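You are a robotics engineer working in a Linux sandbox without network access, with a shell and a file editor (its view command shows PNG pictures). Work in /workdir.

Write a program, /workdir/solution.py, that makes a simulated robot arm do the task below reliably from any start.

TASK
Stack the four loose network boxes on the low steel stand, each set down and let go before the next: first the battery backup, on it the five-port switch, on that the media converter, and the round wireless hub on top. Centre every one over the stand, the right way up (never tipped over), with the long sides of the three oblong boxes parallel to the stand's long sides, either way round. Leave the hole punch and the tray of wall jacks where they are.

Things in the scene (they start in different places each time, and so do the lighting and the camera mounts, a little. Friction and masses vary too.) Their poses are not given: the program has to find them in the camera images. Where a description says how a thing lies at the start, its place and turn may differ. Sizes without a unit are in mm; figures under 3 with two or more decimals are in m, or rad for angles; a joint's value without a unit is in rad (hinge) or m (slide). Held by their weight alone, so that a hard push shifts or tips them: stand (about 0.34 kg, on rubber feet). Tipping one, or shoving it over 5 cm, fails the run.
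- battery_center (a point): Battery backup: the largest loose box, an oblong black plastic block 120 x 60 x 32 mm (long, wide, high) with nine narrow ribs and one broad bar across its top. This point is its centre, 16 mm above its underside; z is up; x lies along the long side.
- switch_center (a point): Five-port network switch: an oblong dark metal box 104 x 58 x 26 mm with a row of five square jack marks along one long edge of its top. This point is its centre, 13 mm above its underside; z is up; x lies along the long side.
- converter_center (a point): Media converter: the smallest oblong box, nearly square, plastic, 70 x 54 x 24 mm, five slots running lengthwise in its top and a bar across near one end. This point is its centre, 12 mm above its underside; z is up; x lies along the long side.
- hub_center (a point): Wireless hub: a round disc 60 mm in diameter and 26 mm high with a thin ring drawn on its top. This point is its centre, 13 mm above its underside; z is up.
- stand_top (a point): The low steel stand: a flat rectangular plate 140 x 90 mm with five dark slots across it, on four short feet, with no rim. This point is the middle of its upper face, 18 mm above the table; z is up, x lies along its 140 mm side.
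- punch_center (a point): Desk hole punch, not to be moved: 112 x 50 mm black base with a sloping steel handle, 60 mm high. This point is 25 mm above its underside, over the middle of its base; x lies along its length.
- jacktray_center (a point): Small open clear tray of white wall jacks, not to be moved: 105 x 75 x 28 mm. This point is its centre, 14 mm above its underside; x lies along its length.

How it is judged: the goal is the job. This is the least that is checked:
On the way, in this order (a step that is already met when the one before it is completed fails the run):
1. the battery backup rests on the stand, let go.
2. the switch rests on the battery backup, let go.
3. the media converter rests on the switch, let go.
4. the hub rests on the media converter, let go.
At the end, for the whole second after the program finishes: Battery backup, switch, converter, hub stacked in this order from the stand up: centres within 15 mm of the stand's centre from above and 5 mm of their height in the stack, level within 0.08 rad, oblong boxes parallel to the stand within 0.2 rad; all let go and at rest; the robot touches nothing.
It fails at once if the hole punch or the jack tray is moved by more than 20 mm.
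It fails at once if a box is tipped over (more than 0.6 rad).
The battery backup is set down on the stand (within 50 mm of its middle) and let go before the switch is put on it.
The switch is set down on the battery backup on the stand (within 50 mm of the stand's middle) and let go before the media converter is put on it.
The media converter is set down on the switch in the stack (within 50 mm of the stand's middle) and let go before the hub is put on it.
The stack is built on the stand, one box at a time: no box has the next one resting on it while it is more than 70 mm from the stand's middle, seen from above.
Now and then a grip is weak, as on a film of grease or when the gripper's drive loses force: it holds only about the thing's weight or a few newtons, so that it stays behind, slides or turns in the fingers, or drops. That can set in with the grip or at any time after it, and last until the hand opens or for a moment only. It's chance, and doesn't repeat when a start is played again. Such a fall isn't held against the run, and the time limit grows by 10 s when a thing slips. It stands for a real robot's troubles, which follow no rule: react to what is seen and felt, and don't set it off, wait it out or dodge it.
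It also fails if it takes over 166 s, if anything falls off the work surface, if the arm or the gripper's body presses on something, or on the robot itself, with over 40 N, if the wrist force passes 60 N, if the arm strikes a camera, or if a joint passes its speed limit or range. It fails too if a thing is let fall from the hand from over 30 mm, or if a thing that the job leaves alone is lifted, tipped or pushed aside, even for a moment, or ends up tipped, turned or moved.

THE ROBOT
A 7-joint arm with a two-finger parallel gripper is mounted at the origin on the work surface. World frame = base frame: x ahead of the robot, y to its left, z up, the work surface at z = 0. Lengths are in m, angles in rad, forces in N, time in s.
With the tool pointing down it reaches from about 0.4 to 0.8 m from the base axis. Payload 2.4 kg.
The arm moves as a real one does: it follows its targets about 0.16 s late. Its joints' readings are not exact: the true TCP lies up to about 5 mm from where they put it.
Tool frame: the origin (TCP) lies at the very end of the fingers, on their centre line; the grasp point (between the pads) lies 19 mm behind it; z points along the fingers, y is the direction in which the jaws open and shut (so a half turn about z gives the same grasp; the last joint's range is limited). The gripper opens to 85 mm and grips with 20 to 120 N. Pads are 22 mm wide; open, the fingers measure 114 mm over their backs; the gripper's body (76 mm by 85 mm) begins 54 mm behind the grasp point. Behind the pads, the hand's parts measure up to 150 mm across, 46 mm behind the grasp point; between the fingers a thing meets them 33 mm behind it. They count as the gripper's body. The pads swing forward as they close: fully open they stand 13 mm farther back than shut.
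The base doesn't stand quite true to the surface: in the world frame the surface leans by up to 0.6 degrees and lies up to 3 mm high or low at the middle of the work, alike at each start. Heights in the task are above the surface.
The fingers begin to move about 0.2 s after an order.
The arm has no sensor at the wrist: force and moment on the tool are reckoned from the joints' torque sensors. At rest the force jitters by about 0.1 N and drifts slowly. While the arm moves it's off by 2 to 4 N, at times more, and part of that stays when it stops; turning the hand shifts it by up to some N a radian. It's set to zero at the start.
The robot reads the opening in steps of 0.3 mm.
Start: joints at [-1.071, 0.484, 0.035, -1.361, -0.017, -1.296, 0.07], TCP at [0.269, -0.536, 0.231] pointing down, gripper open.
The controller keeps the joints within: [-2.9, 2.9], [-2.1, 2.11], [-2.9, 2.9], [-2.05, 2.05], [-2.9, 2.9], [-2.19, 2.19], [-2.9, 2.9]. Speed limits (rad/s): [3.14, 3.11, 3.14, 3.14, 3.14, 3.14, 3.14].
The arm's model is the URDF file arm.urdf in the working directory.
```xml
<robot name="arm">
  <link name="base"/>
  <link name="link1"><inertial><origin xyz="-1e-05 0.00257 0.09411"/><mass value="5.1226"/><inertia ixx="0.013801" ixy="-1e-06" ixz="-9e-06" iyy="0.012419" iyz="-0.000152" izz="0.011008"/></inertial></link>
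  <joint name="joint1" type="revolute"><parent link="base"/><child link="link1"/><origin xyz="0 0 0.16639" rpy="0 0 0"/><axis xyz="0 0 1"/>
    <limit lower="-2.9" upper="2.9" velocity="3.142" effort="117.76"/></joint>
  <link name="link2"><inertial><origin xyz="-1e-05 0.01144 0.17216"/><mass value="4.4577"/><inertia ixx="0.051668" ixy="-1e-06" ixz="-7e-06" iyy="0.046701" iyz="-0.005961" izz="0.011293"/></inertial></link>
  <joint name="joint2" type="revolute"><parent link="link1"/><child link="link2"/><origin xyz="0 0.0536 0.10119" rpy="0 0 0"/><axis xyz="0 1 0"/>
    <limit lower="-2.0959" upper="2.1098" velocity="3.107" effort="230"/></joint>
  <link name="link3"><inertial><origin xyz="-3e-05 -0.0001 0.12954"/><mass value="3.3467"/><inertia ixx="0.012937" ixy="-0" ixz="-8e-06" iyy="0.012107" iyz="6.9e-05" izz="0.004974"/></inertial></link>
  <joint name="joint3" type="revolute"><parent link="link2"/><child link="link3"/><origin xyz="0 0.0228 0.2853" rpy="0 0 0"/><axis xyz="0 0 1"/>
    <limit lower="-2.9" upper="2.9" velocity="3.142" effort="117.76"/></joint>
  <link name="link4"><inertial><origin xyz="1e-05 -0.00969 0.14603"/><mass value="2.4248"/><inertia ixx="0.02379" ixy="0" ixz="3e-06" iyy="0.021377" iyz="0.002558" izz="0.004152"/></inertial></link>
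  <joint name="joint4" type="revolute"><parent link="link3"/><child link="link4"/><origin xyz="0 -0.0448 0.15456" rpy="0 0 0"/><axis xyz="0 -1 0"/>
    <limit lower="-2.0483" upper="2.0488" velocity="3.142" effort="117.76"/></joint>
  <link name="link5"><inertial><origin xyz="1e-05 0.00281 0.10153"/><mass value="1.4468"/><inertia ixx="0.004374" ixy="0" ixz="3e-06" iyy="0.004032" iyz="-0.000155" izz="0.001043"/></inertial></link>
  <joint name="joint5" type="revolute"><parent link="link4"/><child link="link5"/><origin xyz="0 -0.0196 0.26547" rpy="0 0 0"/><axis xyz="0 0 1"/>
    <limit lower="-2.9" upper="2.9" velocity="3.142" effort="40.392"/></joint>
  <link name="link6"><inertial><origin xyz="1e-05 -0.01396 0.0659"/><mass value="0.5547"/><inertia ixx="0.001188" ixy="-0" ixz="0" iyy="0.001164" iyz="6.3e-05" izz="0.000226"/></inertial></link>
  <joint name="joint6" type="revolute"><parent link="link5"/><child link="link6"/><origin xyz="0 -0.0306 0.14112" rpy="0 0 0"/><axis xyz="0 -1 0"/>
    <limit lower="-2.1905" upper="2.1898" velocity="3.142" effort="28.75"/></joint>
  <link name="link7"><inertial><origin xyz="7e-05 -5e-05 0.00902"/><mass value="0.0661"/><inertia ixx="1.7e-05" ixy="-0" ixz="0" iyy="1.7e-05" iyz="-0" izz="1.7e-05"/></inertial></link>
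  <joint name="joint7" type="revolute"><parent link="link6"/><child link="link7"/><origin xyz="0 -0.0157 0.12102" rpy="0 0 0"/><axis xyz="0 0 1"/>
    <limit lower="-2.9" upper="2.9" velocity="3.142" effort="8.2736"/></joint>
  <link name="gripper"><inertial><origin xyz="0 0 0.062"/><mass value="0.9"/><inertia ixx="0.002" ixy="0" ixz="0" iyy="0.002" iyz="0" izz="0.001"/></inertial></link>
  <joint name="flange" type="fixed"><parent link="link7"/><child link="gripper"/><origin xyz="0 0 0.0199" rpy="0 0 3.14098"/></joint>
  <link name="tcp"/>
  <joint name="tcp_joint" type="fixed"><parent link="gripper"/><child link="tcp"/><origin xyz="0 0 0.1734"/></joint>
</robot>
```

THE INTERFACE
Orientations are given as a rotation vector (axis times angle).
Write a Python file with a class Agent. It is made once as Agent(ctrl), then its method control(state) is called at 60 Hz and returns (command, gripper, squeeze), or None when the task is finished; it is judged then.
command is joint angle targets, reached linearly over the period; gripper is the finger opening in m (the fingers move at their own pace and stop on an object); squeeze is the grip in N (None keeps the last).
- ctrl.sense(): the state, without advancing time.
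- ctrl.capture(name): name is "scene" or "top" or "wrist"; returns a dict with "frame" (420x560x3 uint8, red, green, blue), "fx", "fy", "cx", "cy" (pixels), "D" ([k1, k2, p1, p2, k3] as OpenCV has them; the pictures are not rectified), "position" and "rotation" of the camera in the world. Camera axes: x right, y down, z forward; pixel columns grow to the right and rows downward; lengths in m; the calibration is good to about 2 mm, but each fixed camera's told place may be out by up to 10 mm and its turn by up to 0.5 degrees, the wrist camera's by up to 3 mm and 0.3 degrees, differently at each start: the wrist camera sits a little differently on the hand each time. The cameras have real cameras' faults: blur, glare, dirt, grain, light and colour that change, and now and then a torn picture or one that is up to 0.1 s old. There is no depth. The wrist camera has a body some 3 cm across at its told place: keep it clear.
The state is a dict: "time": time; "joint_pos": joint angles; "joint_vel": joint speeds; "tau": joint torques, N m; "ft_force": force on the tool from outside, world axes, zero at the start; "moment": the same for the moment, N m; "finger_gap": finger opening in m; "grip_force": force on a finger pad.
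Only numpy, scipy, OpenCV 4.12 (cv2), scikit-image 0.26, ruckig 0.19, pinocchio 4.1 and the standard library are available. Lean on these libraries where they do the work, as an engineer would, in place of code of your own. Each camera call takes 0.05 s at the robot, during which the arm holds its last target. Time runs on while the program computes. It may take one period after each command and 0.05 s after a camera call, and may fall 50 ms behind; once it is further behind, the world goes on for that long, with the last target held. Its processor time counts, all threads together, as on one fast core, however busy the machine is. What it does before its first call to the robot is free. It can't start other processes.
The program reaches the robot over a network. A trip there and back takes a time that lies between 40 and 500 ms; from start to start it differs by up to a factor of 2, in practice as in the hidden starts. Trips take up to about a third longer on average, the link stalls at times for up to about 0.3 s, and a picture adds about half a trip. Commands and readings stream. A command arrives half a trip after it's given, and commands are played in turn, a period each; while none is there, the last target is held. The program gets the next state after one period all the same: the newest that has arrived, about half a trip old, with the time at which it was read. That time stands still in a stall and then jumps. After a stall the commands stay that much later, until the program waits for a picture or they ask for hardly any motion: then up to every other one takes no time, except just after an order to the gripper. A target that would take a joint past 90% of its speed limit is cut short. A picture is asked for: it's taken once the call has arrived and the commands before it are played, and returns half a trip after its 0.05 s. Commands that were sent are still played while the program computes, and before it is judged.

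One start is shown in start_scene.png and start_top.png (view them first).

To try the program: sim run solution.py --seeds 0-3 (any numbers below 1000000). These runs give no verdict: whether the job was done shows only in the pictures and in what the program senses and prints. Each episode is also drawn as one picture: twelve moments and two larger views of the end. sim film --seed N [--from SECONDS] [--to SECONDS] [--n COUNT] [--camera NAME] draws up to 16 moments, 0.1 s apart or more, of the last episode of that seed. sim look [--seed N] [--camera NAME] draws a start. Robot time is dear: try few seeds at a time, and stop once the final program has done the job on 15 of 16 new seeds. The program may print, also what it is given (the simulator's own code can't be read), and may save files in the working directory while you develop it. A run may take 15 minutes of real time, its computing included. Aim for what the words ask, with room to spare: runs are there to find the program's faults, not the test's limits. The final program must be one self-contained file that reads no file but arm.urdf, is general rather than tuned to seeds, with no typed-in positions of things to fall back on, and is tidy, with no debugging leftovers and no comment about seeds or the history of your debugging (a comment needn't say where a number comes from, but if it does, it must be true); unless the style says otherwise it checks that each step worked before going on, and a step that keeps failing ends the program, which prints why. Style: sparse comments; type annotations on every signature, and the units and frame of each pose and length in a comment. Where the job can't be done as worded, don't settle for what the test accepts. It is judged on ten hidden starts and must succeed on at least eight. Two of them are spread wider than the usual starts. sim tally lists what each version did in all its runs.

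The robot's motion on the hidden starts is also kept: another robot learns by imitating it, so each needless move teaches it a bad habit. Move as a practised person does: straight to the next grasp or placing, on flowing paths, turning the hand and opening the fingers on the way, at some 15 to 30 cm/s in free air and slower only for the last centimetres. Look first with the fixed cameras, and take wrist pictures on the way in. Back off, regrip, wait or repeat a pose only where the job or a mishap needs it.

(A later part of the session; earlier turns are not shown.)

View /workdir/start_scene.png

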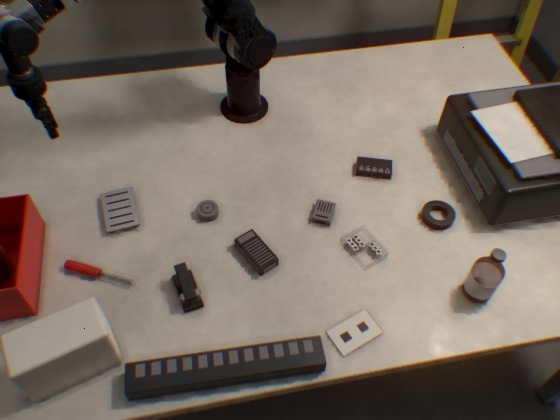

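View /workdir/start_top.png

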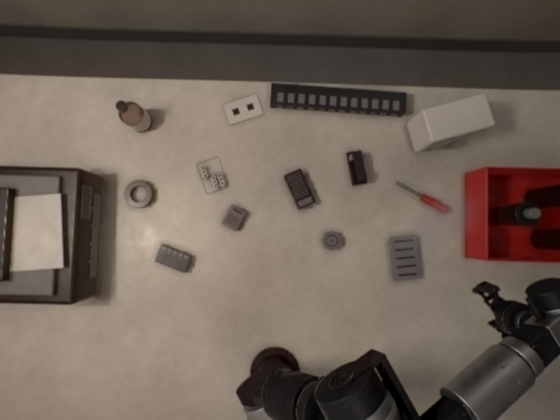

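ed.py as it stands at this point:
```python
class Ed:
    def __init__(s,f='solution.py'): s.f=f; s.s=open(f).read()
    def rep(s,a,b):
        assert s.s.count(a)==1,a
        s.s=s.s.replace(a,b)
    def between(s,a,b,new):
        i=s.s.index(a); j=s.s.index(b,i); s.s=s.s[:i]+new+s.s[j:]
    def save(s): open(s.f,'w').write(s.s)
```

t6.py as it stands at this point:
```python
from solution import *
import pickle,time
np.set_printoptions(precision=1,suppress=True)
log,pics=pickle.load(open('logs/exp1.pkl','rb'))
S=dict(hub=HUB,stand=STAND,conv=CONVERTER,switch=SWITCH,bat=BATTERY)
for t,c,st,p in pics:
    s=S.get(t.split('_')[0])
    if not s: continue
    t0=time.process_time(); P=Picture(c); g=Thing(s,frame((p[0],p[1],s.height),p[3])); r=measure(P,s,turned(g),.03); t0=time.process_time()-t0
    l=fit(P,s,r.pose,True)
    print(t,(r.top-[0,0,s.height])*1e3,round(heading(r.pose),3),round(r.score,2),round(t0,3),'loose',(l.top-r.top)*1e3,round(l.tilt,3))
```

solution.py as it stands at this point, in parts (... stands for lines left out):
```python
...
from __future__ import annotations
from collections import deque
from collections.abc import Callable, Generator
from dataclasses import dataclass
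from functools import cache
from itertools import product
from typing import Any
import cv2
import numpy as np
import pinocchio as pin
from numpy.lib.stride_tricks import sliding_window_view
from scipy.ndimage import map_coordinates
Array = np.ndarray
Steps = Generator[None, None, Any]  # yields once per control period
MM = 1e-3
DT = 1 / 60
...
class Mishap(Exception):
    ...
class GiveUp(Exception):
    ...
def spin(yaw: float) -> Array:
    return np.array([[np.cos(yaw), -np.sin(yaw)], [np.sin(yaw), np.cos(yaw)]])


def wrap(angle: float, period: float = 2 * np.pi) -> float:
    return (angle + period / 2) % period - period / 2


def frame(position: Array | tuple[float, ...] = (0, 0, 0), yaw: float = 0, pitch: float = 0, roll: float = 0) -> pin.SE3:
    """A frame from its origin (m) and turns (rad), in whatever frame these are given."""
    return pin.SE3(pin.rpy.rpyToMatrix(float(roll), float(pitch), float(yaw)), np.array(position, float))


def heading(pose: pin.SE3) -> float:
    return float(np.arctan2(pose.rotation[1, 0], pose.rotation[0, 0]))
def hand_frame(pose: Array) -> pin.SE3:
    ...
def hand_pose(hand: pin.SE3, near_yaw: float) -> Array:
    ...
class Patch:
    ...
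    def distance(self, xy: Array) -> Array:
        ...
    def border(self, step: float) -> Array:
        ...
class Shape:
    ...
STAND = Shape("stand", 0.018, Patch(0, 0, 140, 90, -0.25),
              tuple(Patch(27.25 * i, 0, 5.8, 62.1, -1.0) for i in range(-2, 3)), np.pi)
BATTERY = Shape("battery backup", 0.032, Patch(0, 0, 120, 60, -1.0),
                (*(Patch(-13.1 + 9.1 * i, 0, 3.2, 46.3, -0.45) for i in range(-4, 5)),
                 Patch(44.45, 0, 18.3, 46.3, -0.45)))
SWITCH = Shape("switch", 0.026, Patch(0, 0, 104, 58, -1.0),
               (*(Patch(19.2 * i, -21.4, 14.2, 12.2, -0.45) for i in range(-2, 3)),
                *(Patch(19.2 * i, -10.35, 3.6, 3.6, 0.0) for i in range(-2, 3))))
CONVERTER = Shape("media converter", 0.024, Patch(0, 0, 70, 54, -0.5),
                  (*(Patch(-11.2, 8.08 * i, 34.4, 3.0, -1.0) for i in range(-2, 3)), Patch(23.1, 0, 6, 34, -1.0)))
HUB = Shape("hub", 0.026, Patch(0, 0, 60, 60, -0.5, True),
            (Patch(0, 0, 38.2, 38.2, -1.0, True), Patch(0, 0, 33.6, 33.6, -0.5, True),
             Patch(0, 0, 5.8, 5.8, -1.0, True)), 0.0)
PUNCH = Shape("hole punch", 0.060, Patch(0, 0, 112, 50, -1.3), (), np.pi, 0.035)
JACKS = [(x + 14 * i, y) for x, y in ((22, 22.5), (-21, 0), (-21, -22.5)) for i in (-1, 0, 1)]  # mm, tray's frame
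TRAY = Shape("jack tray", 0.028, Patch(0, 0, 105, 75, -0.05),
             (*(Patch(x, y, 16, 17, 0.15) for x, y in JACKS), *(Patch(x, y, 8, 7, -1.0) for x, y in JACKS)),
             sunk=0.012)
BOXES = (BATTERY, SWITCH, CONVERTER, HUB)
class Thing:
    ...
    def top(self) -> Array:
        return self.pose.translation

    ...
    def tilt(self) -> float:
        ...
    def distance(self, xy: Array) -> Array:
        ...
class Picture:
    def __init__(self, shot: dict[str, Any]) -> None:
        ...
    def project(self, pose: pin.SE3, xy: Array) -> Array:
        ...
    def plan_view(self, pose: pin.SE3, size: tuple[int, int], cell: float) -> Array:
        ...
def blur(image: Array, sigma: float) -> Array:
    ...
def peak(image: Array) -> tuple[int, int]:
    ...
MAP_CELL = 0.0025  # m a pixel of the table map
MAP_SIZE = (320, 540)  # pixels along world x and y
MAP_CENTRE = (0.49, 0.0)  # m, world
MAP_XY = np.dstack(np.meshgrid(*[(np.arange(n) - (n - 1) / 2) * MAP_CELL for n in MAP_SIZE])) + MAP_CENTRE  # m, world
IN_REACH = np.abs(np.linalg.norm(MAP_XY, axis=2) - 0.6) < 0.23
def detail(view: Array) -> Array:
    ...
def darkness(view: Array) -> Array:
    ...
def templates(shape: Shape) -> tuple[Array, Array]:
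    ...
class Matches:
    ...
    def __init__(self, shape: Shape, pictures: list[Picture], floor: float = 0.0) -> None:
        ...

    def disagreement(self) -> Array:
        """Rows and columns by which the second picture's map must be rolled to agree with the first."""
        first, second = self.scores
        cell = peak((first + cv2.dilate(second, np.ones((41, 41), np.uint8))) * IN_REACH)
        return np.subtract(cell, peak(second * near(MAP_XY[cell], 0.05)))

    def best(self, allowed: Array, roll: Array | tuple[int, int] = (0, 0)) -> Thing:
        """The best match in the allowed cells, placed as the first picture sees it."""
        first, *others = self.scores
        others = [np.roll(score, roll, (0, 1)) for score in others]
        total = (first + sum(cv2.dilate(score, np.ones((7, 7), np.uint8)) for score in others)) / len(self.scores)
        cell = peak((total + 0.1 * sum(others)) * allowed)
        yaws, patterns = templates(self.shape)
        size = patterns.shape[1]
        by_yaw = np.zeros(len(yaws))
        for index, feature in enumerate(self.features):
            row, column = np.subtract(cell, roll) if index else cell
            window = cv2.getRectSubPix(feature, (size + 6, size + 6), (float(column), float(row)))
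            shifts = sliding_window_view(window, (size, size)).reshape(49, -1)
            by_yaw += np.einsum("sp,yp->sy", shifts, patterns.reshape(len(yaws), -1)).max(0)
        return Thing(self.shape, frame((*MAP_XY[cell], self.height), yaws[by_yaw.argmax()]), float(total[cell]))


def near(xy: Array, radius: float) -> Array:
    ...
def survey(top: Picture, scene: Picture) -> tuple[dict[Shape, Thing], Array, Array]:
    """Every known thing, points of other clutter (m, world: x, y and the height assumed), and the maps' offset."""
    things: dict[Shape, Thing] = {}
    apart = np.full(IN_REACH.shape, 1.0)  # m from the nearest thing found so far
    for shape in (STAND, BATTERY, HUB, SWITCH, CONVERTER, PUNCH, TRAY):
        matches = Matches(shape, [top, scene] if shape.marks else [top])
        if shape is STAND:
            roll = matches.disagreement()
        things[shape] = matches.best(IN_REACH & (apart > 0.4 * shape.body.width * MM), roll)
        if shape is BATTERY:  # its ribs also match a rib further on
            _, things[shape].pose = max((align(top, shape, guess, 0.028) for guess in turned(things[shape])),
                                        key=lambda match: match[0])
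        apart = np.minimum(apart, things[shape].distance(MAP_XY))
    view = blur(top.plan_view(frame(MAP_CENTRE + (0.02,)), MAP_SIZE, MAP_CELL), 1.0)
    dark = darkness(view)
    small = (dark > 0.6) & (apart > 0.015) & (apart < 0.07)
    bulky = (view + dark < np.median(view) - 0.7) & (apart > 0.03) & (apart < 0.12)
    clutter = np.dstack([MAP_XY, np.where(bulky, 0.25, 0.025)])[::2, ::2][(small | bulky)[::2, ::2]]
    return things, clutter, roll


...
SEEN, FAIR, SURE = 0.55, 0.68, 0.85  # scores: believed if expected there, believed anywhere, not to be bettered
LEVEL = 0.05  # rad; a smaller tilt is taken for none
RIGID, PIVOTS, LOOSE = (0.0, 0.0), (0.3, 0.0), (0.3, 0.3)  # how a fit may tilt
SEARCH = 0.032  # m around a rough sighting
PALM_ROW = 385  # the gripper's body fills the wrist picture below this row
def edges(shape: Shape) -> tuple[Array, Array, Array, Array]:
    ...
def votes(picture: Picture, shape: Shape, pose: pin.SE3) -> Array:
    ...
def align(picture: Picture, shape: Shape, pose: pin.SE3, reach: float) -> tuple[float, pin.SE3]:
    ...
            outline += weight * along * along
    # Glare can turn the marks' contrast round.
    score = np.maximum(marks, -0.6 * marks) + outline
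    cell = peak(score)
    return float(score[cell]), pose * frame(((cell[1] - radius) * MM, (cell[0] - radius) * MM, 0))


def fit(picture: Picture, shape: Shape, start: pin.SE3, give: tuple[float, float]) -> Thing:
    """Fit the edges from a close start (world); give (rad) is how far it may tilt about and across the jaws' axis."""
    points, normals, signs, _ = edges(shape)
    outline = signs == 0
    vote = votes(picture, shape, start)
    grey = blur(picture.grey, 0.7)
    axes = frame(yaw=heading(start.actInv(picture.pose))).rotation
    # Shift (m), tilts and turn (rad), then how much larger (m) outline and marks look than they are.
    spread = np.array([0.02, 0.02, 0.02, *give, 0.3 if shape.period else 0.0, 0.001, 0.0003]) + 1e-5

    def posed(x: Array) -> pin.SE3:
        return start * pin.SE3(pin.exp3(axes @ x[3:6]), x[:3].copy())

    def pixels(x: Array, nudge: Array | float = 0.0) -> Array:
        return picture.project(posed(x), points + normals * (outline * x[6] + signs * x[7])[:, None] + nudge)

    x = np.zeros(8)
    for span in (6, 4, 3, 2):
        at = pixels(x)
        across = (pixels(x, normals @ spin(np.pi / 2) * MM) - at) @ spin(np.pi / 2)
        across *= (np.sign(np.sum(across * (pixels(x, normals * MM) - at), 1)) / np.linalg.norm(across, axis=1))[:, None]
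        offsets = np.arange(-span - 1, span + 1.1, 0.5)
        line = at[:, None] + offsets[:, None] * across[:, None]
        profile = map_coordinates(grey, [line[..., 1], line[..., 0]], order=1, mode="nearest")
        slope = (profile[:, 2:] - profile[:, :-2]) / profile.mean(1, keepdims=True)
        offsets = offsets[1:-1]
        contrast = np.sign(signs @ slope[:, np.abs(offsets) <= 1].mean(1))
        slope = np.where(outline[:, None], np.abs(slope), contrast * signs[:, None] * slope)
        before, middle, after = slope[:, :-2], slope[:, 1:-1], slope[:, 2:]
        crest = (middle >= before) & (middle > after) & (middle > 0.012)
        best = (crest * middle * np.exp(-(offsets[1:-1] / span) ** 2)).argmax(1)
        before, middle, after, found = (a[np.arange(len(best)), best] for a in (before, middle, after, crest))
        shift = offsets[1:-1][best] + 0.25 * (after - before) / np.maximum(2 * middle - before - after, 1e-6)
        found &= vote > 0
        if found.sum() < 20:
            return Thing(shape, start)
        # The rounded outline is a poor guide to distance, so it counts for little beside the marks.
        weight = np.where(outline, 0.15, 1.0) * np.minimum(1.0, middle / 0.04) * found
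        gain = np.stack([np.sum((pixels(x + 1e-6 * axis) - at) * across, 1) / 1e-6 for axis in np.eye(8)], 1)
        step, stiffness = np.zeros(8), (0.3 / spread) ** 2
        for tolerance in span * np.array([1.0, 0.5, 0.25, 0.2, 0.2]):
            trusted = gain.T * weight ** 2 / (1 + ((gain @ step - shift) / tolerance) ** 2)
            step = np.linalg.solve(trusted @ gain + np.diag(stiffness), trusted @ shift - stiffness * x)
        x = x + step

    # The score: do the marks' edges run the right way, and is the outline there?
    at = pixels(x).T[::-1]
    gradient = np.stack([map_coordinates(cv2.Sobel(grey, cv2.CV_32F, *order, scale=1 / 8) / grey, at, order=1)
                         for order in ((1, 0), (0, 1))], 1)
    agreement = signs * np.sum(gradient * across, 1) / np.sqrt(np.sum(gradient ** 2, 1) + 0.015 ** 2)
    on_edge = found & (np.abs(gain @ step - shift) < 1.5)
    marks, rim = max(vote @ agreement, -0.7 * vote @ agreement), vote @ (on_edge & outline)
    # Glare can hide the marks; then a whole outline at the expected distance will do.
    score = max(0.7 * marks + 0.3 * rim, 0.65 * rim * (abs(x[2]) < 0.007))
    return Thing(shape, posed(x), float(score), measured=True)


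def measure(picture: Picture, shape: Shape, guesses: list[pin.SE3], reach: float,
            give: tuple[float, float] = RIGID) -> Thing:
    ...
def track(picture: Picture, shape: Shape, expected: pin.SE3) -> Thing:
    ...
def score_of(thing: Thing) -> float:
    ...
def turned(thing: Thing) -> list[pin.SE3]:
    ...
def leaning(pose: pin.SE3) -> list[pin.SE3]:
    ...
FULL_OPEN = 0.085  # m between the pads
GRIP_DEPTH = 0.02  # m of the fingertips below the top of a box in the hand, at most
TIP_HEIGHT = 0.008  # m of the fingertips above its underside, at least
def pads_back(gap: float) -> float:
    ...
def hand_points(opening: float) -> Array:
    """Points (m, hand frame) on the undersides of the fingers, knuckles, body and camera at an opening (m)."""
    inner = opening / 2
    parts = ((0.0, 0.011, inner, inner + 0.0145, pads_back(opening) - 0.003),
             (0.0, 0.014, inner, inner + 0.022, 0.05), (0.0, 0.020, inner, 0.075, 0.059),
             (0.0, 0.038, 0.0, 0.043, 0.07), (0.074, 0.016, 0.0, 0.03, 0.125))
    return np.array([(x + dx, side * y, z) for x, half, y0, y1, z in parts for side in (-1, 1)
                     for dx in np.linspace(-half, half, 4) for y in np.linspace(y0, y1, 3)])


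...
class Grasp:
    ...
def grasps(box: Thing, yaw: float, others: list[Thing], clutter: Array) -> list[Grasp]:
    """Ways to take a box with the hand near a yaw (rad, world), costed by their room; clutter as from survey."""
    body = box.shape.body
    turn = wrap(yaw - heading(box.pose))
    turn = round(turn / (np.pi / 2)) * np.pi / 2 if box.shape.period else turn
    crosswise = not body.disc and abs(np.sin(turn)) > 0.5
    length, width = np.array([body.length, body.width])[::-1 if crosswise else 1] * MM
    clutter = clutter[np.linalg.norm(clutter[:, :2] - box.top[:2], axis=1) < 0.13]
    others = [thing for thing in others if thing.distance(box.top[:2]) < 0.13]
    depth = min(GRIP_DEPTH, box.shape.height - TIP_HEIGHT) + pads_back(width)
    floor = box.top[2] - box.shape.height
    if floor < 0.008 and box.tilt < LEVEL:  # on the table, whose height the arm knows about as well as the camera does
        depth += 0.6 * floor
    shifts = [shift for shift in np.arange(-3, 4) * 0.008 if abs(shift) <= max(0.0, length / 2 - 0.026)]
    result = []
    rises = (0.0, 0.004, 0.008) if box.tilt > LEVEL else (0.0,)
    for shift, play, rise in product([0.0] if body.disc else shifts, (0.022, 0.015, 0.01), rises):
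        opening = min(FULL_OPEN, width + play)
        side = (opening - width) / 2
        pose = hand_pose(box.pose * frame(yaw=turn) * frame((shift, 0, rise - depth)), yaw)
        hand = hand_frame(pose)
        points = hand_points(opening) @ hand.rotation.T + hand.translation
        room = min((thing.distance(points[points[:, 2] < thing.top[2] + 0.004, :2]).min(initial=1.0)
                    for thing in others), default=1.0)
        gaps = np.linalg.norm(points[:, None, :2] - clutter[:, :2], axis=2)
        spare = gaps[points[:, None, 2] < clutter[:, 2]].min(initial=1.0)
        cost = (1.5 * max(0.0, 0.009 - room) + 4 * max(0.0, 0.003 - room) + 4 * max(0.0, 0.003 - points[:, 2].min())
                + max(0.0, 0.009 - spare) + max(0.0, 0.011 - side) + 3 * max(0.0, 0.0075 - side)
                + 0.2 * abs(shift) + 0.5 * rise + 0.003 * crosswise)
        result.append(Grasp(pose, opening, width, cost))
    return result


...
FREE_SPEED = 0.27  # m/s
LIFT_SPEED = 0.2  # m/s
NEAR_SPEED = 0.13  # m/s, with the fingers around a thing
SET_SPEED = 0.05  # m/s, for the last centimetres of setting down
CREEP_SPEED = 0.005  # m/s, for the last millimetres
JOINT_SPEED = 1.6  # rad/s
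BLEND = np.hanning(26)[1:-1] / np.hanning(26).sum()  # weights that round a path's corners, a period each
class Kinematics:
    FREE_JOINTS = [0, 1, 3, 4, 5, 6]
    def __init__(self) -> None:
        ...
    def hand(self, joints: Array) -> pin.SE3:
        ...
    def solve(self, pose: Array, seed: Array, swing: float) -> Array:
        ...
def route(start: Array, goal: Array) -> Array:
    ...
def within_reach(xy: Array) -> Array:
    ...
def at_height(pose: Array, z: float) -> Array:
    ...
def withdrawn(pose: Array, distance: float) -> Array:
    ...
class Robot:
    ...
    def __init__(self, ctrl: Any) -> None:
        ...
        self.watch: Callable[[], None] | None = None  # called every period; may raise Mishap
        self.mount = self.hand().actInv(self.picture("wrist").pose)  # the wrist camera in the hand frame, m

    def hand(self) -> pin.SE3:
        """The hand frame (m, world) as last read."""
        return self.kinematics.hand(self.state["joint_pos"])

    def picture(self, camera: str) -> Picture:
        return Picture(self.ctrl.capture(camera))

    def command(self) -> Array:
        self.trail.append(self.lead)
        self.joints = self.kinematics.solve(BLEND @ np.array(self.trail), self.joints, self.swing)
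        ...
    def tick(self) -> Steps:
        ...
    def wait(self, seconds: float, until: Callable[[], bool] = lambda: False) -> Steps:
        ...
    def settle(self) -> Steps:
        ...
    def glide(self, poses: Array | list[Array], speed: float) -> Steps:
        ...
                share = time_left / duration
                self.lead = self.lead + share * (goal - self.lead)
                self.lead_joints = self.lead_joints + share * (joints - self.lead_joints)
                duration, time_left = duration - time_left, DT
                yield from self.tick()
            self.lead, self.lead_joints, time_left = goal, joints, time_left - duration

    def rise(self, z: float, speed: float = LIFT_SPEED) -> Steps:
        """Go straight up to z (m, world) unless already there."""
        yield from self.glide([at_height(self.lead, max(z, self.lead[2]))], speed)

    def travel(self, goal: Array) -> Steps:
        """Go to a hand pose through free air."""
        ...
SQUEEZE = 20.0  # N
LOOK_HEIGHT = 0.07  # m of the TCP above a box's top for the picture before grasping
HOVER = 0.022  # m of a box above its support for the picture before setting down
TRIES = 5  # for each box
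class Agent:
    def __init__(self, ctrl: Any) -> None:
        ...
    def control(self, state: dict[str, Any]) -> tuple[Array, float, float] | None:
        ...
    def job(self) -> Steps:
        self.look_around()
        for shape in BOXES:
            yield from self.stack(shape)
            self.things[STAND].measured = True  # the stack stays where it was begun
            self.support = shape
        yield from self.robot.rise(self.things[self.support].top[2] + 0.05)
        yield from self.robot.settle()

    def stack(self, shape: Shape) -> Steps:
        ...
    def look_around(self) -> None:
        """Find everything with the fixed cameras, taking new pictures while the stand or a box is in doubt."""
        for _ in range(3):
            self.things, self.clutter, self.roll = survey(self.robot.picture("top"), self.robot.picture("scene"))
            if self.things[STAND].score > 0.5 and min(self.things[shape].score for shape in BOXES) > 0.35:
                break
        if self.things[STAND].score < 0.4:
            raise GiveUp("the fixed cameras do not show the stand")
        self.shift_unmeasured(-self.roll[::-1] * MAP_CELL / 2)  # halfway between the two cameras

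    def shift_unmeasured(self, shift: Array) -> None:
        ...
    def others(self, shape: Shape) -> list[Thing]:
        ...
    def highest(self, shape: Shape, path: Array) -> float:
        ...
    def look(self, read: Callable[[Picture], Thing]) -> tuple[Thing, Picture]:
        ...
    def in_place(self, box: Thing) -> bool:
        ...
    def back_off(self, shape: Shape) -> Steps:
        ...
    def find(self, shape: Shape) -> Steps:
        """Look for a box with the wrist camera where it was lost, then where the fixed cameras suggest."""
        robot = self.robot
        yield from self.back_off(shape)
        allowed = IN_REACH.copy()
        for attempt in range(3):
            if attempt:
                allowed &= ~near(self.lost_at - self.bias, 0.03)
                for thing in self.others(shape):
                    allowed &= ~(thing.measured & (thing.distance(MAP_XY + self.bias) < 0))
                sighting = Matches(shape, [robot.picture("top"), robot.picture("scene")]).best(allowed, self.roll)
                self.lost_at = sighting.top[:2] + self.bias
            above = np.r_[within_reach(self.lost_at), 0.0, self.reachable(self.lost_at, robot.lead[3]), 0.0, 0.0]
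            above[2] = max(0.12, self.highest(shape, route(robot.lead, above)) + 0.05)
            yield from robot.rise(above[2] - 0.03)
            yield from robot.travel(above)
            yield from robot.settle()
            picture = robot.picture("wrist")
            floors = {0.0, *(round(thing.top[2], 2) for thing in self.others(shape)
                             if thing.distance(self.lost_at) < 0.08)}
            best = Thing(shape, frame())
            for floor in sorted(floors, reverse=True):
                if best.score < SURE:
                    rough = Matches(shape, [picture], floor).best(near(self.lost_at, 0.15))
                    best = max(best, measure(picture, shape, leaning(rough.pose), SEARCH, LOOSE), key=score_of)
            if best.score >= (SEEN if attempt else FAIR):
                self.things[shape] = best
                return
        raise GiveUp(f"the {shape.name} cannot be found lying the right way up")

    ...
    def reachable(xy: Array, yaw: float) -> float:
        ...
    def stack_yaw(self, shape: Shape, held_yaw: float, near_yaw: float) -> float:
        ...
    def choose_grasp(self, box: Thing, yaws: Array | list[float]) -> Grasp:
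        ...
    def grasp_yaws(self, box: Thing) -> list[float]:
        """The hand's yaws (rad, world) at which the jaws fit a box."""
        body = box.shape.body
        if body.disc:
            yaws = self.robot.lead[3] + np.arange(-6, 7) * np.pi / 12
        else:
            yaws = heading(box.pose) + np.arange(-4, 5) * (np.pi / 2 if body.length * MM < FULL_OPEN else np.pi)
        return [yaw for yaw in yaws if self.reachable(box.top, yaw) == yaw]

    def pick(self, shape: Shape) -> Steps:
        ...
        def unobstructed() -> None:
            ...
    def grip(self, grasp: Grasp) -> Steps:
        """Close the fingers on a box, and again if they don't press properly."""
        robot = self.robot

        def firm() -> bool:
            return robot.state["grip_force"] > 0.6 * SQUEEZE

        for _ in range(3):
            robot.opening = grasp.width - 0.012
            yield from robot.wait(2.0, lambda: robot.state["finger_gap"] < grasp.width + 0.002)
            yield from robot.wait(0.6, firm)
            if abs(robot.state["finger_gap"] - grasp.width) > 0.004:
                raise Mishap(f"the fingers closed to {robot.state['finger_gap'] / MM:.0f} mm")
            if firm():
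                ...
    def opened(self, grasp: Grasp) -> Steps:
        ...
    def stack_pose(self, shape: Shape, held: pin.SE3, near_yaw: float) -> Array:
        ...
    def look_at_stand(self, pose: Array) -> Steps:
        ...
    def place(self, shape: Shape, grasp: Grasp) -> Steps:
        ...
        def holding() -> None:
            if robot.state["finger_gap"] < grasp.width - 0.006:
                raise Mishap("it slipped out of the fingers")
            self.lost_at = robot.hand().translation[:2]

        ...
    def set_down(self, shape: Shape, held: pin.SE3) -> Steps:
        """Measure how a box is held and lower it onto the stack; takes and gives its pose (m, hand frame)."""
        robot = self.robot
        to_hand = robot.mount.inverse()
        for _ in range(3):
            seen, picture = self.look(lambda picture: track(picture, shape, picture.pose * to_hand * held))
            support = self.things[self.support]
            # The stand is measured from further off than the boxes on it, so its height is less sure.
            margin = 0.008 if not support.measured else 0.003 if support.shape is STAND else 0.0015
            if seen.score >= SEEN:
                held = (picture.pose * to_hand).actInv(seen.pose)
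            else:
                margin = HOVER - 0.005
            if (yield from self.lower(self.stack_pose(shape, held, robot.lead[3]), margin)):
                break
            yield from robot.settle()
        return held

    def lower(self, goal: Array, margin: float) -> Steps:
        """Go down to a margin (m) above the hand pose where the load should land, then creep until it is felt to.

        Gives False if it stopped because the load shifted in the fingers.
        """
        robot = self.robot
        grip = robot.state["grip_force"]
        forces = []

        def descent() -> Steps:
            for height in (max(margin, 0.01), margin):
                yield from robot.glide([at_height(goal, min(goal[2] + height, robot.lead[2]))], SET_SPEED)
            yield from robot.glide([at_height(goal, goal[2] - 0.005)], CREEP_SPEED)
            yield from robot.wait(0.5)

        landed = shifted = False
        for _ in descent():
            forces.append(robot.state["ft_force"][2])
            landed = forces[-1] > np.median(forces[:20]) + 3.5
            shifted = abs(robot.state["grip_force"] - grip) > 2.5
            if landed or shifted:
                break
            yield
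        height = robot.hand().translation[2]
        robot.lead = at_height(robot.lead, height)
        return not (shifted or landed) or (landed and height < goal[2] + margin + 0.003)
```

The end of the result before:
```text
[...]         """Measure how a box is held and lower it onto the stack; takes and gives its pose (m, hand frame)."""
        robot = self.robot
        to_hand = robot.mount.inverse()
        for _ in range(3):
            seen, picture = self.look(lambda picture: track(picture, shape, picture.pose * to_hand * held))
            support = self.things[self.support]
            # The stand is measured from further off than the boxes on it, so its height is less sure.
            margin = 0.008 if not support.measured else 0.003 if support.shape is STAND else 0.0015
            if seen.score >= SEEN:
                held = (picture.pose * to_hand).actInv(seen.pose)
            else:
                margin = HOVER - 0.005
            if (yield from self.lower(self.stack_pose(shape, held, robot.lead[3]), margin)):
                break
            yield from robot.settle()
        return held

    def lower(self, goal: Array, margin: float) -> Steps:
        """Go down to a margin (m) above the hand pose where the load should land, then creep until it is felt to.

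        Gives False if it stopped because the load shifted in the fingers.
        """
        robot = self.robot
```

```bash
cd /workdir; python - <<'E'
from ed import Ed
e=Ed()
e.rep("""def frame(position: Array | tuple[float, ...] = (0, 0, 0), yaw: float = 0, pitch: float = 0, roll: float = 0) -> pin.SE3:""",
"""def frame(position: Array | tuple[float, ...] = (0, 0, 0),
          yaw: float = 0, pitch: float = 0, roll: float = 0) -> pin.SE3:""")
e.rep("        return self.pose.translation\n","        return self.pose.translation.copy()\n")
e.rep("    def picture(self, camera",'''    def tcp(self) -> Array:
        """The TCP (m, world) as last read."""
        return self.hand().translation.copy()

    def picture(self, camera''')
e.s=e.s.replace("robot.hand().translation[","robot.tcp()[")
e.rep("def rise(self, z: float, speed: float = LIFT_SPEED)","def rise(self, z: float)")
e.rep("max(z, self.lead[2]))], speed)","max(z, self.lead[2]))], LIFT_SPEED)")
# split the edge search out of fit
e.between("        offsets = np.arange(-span - 1","        if found.sum() < 20","        shift, strength = trace(grey, at, across, signs, span)\n        found = (strength > 0) & (vote > 0)\n")
e.rep("np.minimum(1.0, middle / 0.04) * found","np.minimum(1.0, strength / 0.04) * found")
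e.rep("        across *= (np.sign(np.sum(across * (pixels(x, normals * MM) - at), 1)) / np.linalg.norm(across, axis=1))[:, None]\n",
"        outward = np.sign(np.sum(across * (pixels(x, normals * MM) - at), 1))\n        across *= (outward / np.linalg.norm(across, axis=1))[:, None]\n")
e.rep("def fit(picture",'''def trace(grey: Array, at: Array, across: Array, signs: Array, span: int) -> tuple[Array, Array]:
    """How far (pixels, up to span) along unit vectors from some pixels an edge lies, and its strength (0 if none)."""
    offsets = np.arange(-span - 1, span + 1.1, 0.5)
    line = at[:, None] + offsets[:, None] * across[:, None]
    profile = map_coordinates(grey, [line[..., 1], line[..., 0]], order=1, mode="nearest")
    slope = (profile[:, 2:] - profile[:, :-2]) / profile.mean(1, keepdims=True)
    contrast = np.sign(signs @ slope[:, np.abs(offsets[1:-1]) <= 1].mean(1))
    slope = np.where(signs[:, None], contrast * signs[:, None] * slope, np.abs(slope))
    before, middle, after, offsets = slope[:, :-2], slope[:, 1:-1], slope[:, 2:], offsets[2:-2]
    crest = (middle >= before) & (middle > after) & (middle > 0.012)
    best = (crest * middle * np.exp(-(offsets / span) ** 2)).argmax(1)
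    before, middle, after, crest = (values[np.arange(len(at)), best] for values in (before, middle, after, crest))
    return offsets[best] + 0.25 * (after - before) / np.maximum(2 * middle - before - after, 1e-6), middle * crest


def fit(picture''')
# name the maps' offset apart from the hand's roll
e.rep("roll: Array | tuple[int, int] = (0, 0)) -> Thing:","offset: Array | tuple[int, int] = (0, 0)) -> Thing:")
e.rep('"""The best match in the allowed cells, placed as the first picture sees it."""','"""The best match in the allowed cells, placed as the first picture sees it; offset as from disagreement."""')
e.rep("np.roll(score, roll, (0, 1))","np.roll(score, offset, (0, 1))"); e.rep("np.subtract(cell, roll)","np.subtract(cell, offset)")
e.rep("roll = matches.disagreement()","offset = matches.disagreement()"); e.rep("* MM), roll)","* MM), offset)"); e.rep("return things, clutter, roll","return things, clutter, offset")
e.s=e.s.replace("self.roll","self.offset")
e.rep("must be rolled to agree","must be moved to agree")
e.rep("""                sighting = Matches(shape, [robot.picture("top"), robot.picture("scene")]).best(allowed, self.offset)
                self.lost_at = sighting.top[:2] + self.bias
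""","""                matches = Matches(shape, [robot.picture("top"), robot.picture("scene")])
                sighting = matches.best(allowed, self.offset).top[:2]
                allowed &= ~near(sighting, 0.04)
                self.lost_at = sighting + self.bias
""")
e.rep("""        for attempt in range(3):
            if attempt:
                allowed &= ~near(self.lost_at - self.bias, 0.03)
                for thing in self.others(shape):
                    allowed &= ~(thing.measured & (thing.distance(MAP_XY + self.bias) < 0))
""","""        for attempt in range(4):
            if attempt:
                for thing in self.others(shape):
                    allowed &= ~(thing.measured & (thing.distance(MAP_XY + self.bias) < 0))
""")
e.rep("yaws = self.robot.lead[3] + np.arange(-6, 7)","yaws = self.reachable(box.top, self.robot.lead[3]) + np.arange(-6, 7)")
e.rep("""        for _ in range(3):
            seen, picture = self.look(lambda picture: track""","""        for attempt in range(3):
            seen, picture = self.look(lambda picture: track""")
e.rep("margin = 0.008 if not support.measured else","margin = 0.008 if attempt or not support.measured else")
e.rep("Gives False if it stopped because the load shifted in the fingers.","Gives False if it stopped short, because the load shifted in the fingers or landed too soon.")
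e.rep("    parts = ((0.0, 0.011","    # Each part: middle and half size along x, from and to along y, height.\n    parts = ((0.0, 0.011")
e.rep("Points (m, hand frame) on the undersides","Points (m, hand frame) on the undersides")
e.rep("        cost = (1.5 *","        # In m: lack of room to things, the table, clutter and the box itself, then departures from a central grasp.\n        cost = (1.5 *")
e.rep("            self.things[STAND].measured = True  #","            self.things[STAND].measured = True  #")
e.save()
E
awk 'length>120{print FILENAME": "FNR}' solution.py; export OMP_NUM_THREADS=1; python t6.py 2>&1 | head -0; sed -i 's/fit(P,s,r.pose,True)/fit(P,s,r.pose,LOOSE)/' t6.py; python t6.py | sed -n '1p;4p;7p;10p;13p'; sim run solution.py --seeds 100-103
```

```text
hub [ 391.2 -226.1   -1.1] -0.5 0.97 0.039 loose [-0.1  0.  -0.4] 0.019
stand [598.8  25.9  -0.5] -0.061 0.99 0.05 loose [0. 0. 0.] 0.005
conv [573.2 186.2  -0.8] 1.281 0.94 0.049 loose [-0.  -0.2 -0.5] 0.017
switch [384.  227.3  -2.8] 0.692 0.94 0.057 loose [-0.   0.  -0.2] 0.01
bat [433.6  95.2  -2. ] 1.828 1.0 0.062 loose [ 0.1 -0.2 -0.5] 0.008
seed 100: ran (36.29 s, 1.23 s of it while the program computed)
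  peaks (forces smoothed over 0.04 s; joint_speed as a share of its limit): {'wrist_N': 14.66, 'joint_speed': 0.41}
  printed:
    done: all four boxes are stacked
seed 101: ran (35.28 s, 1.13 s of it while the program computed)
  peaks (forces smoothed over 0.04 s; joint_speed as a share of its limit): {'wrist_N': 13.65, 'joint_speed': 0.3}
  printed:
    done: all four boxes are stacked
seed 102: ran (35.97 s, 0.81 s of it while the program computed)
  peaks (forces smoothed over 0.04 s; joint_speed as a share of its limit): {'wrist_N': 21.87, 'joint_speed': 0.33}
  printed:
    done: all four boxes are stacked
seed 103: ran (42.01 s, 1.3 s of it while the program computed)
  peaks (forces smoothed over 0.04 s; joint_speed as a share of its limit): {'wrist_N': 14.93, 'joint_speed': 0.5}
  printed:
    31.9 s, hub: it slipped out of the fingers
    done: all four boxes are stacked
seed 100 drawn, picture: /workdir/pics/film_38_100.png
seed 101 drawn, picture: /workdir/pics/film_38_101.png
seed 102 drawn, picture: /workdir/pics/film_38_102.png
seed 103 drawn, picture: /workdir/pics/film_38_103.png
4 run
```

```bash
cd /workdir; md5sum solution.py; cat > ends.py <<'E'
import cv2,sys,glob,numpy as np
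I=[]
for s in sys.argv[1:]:
    f=sorted(glob.glob(f'pics/film_*_{s}.png'))[-1]; im=cv2.imread(f)
    w=im[675:,150:500]; a=cv2.resize(im[0:225,0:300][60:210,30:270],(350,219)); b=cv2.resize(im[450:675,900:1200][60:210,30:270],(350,219))
    o=np.vstack([cv2.convertScaleAbs(w[:400],alpha=1.3),a,b]); cv2.putText(o,s,(5,40),0,.8,(0,0,255),2); I.append(o)
I+=[I[0]*0]*(-len(I)%4); cv2.imwrite('m.png',np.vstack([np.hstack(I[i:i+4]) for i in range(0,len(I),4)]))
E
python ends.py 100 101 102 103; sim film --seed 103 --from 30.5 --to 38 --n 12
```

View /workdir/m.png

```text
9503db0d21aeb005bc88034d335921fa  solution.py
picture: /workdir/pics/part_1_103.png
```

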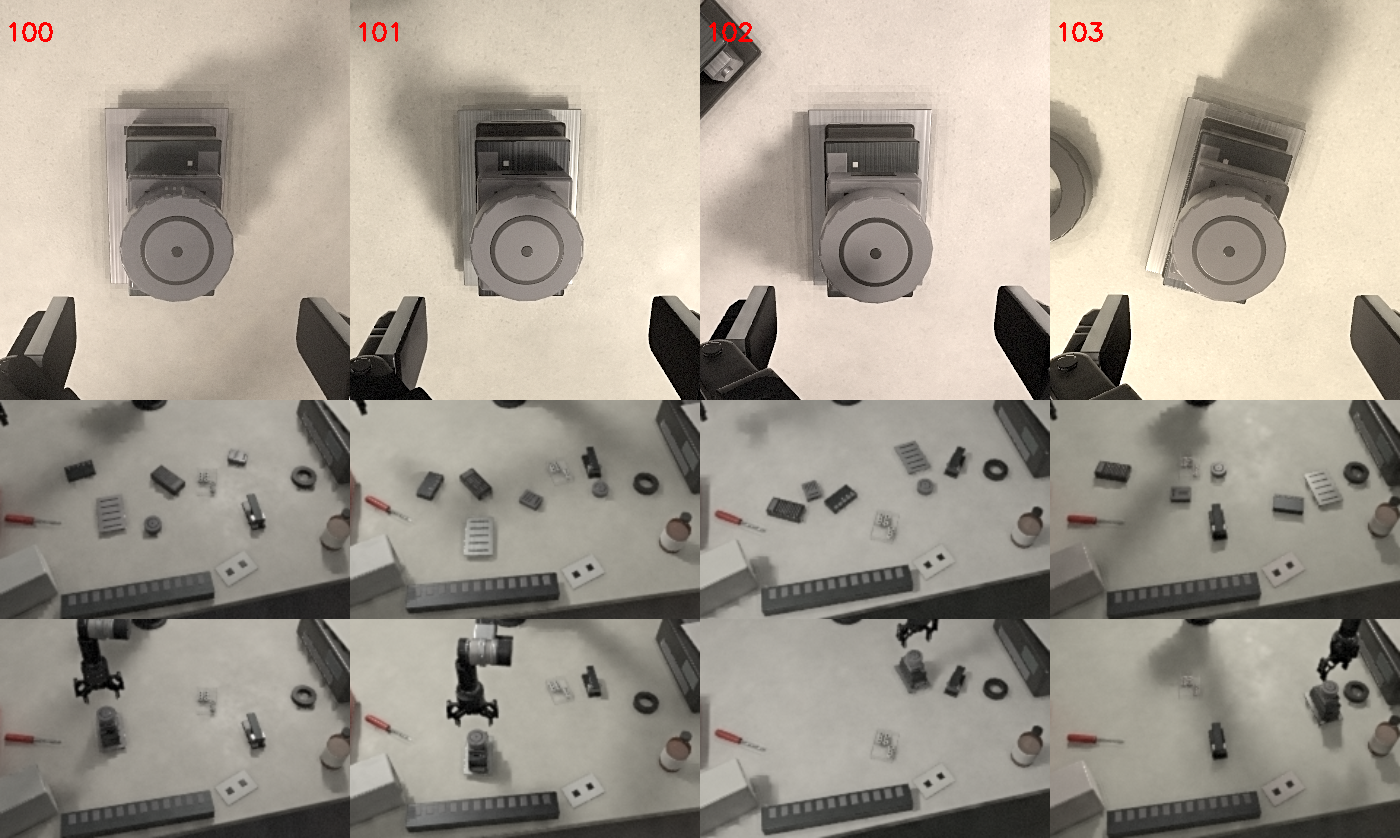

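```bash
cd /workdir; sim run solution.py --seeds 104-107 | grep -v -e drawn -e printed:; sim run solution.py --seeds 108-111 | grep -v -e drawn -e printed:; python ends.py 104 105 106 107 108 109 110 111
```

View /workdir/m.png

```text
seed 104: ran (34.03 s, 0.96 s of it while the program computed)
  peaks (forces smoothed over 0.04 s; joint_speed as a share of its limit): {'wrist_N': 12.22, 'joint_speed': 0.31}
    done: all four boxes are stacked
seed 105: ran (38.11 s, 0.63 s of it while the program computed)
  peaks (forces smoothed over 0.04 s; joint_speed as a share of its limit): {'wrist_N': 11.76, 'joint_speed': 0.5}
    29.2 s, hub: it slipped out of the fingers
    done: all four boxes are stacked
seed 106: ran (37.62 s, 2.47 s of it while the program computed)
  peaks (forces smoothed over 0.04 s; joint_speed as a share of its limit): {'wrist_N': 15.45, 'joint_speed': 0.38}
    done: all four boxes are stacked
seed 107: ran (43.98 s, 0.95 s of it while the program computed)
  peaks (forces smoothed over 0.04 s; joint_speed as a share of its limit): {'wrist_N': 16.01, 'joint_speed': 0.49}
    6.5 s, battery backup: it slipped out of the fingers
    done: all four boxes are stacked
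4 run
seed 108: ran (34.41 s, 0.94 s of it while the program computed)
  peaks (forces smoothed over 0.04 s; joint_speed as a share of its limit): {'wrist_N': 13.49, 'joint_speed': 0.48}
    done: all four boxes are stacked
seed 109: ran (39.47 s, 1.03 s of it while the program computed)
  peaks (forces smoothed over 0.04 s; joint_speed as a share of its limit): {'wrist_N': 17.88, 'joint_speed': 0.44}
    done: all four boxes are stacked
seed 110: ran (40.51 s, 0.78 s of it while the program computed)
  peaks (forces smoothed over 0.04 s; joint_speed as a share of its limit): {'wrist_N': 12.8, 'joint_speed': 0.5}
    done: all four boxes are stacked
seed 111: ran (38.48 s, 1.07 s of it while the program computed)
  peaks (forces smoothed over 0.04 s; joint_speed as a share of its limit): {'wrist_N': 23.24, 'joint_speed': 0.35}
    done: all four boxes are stacked
4 run
```

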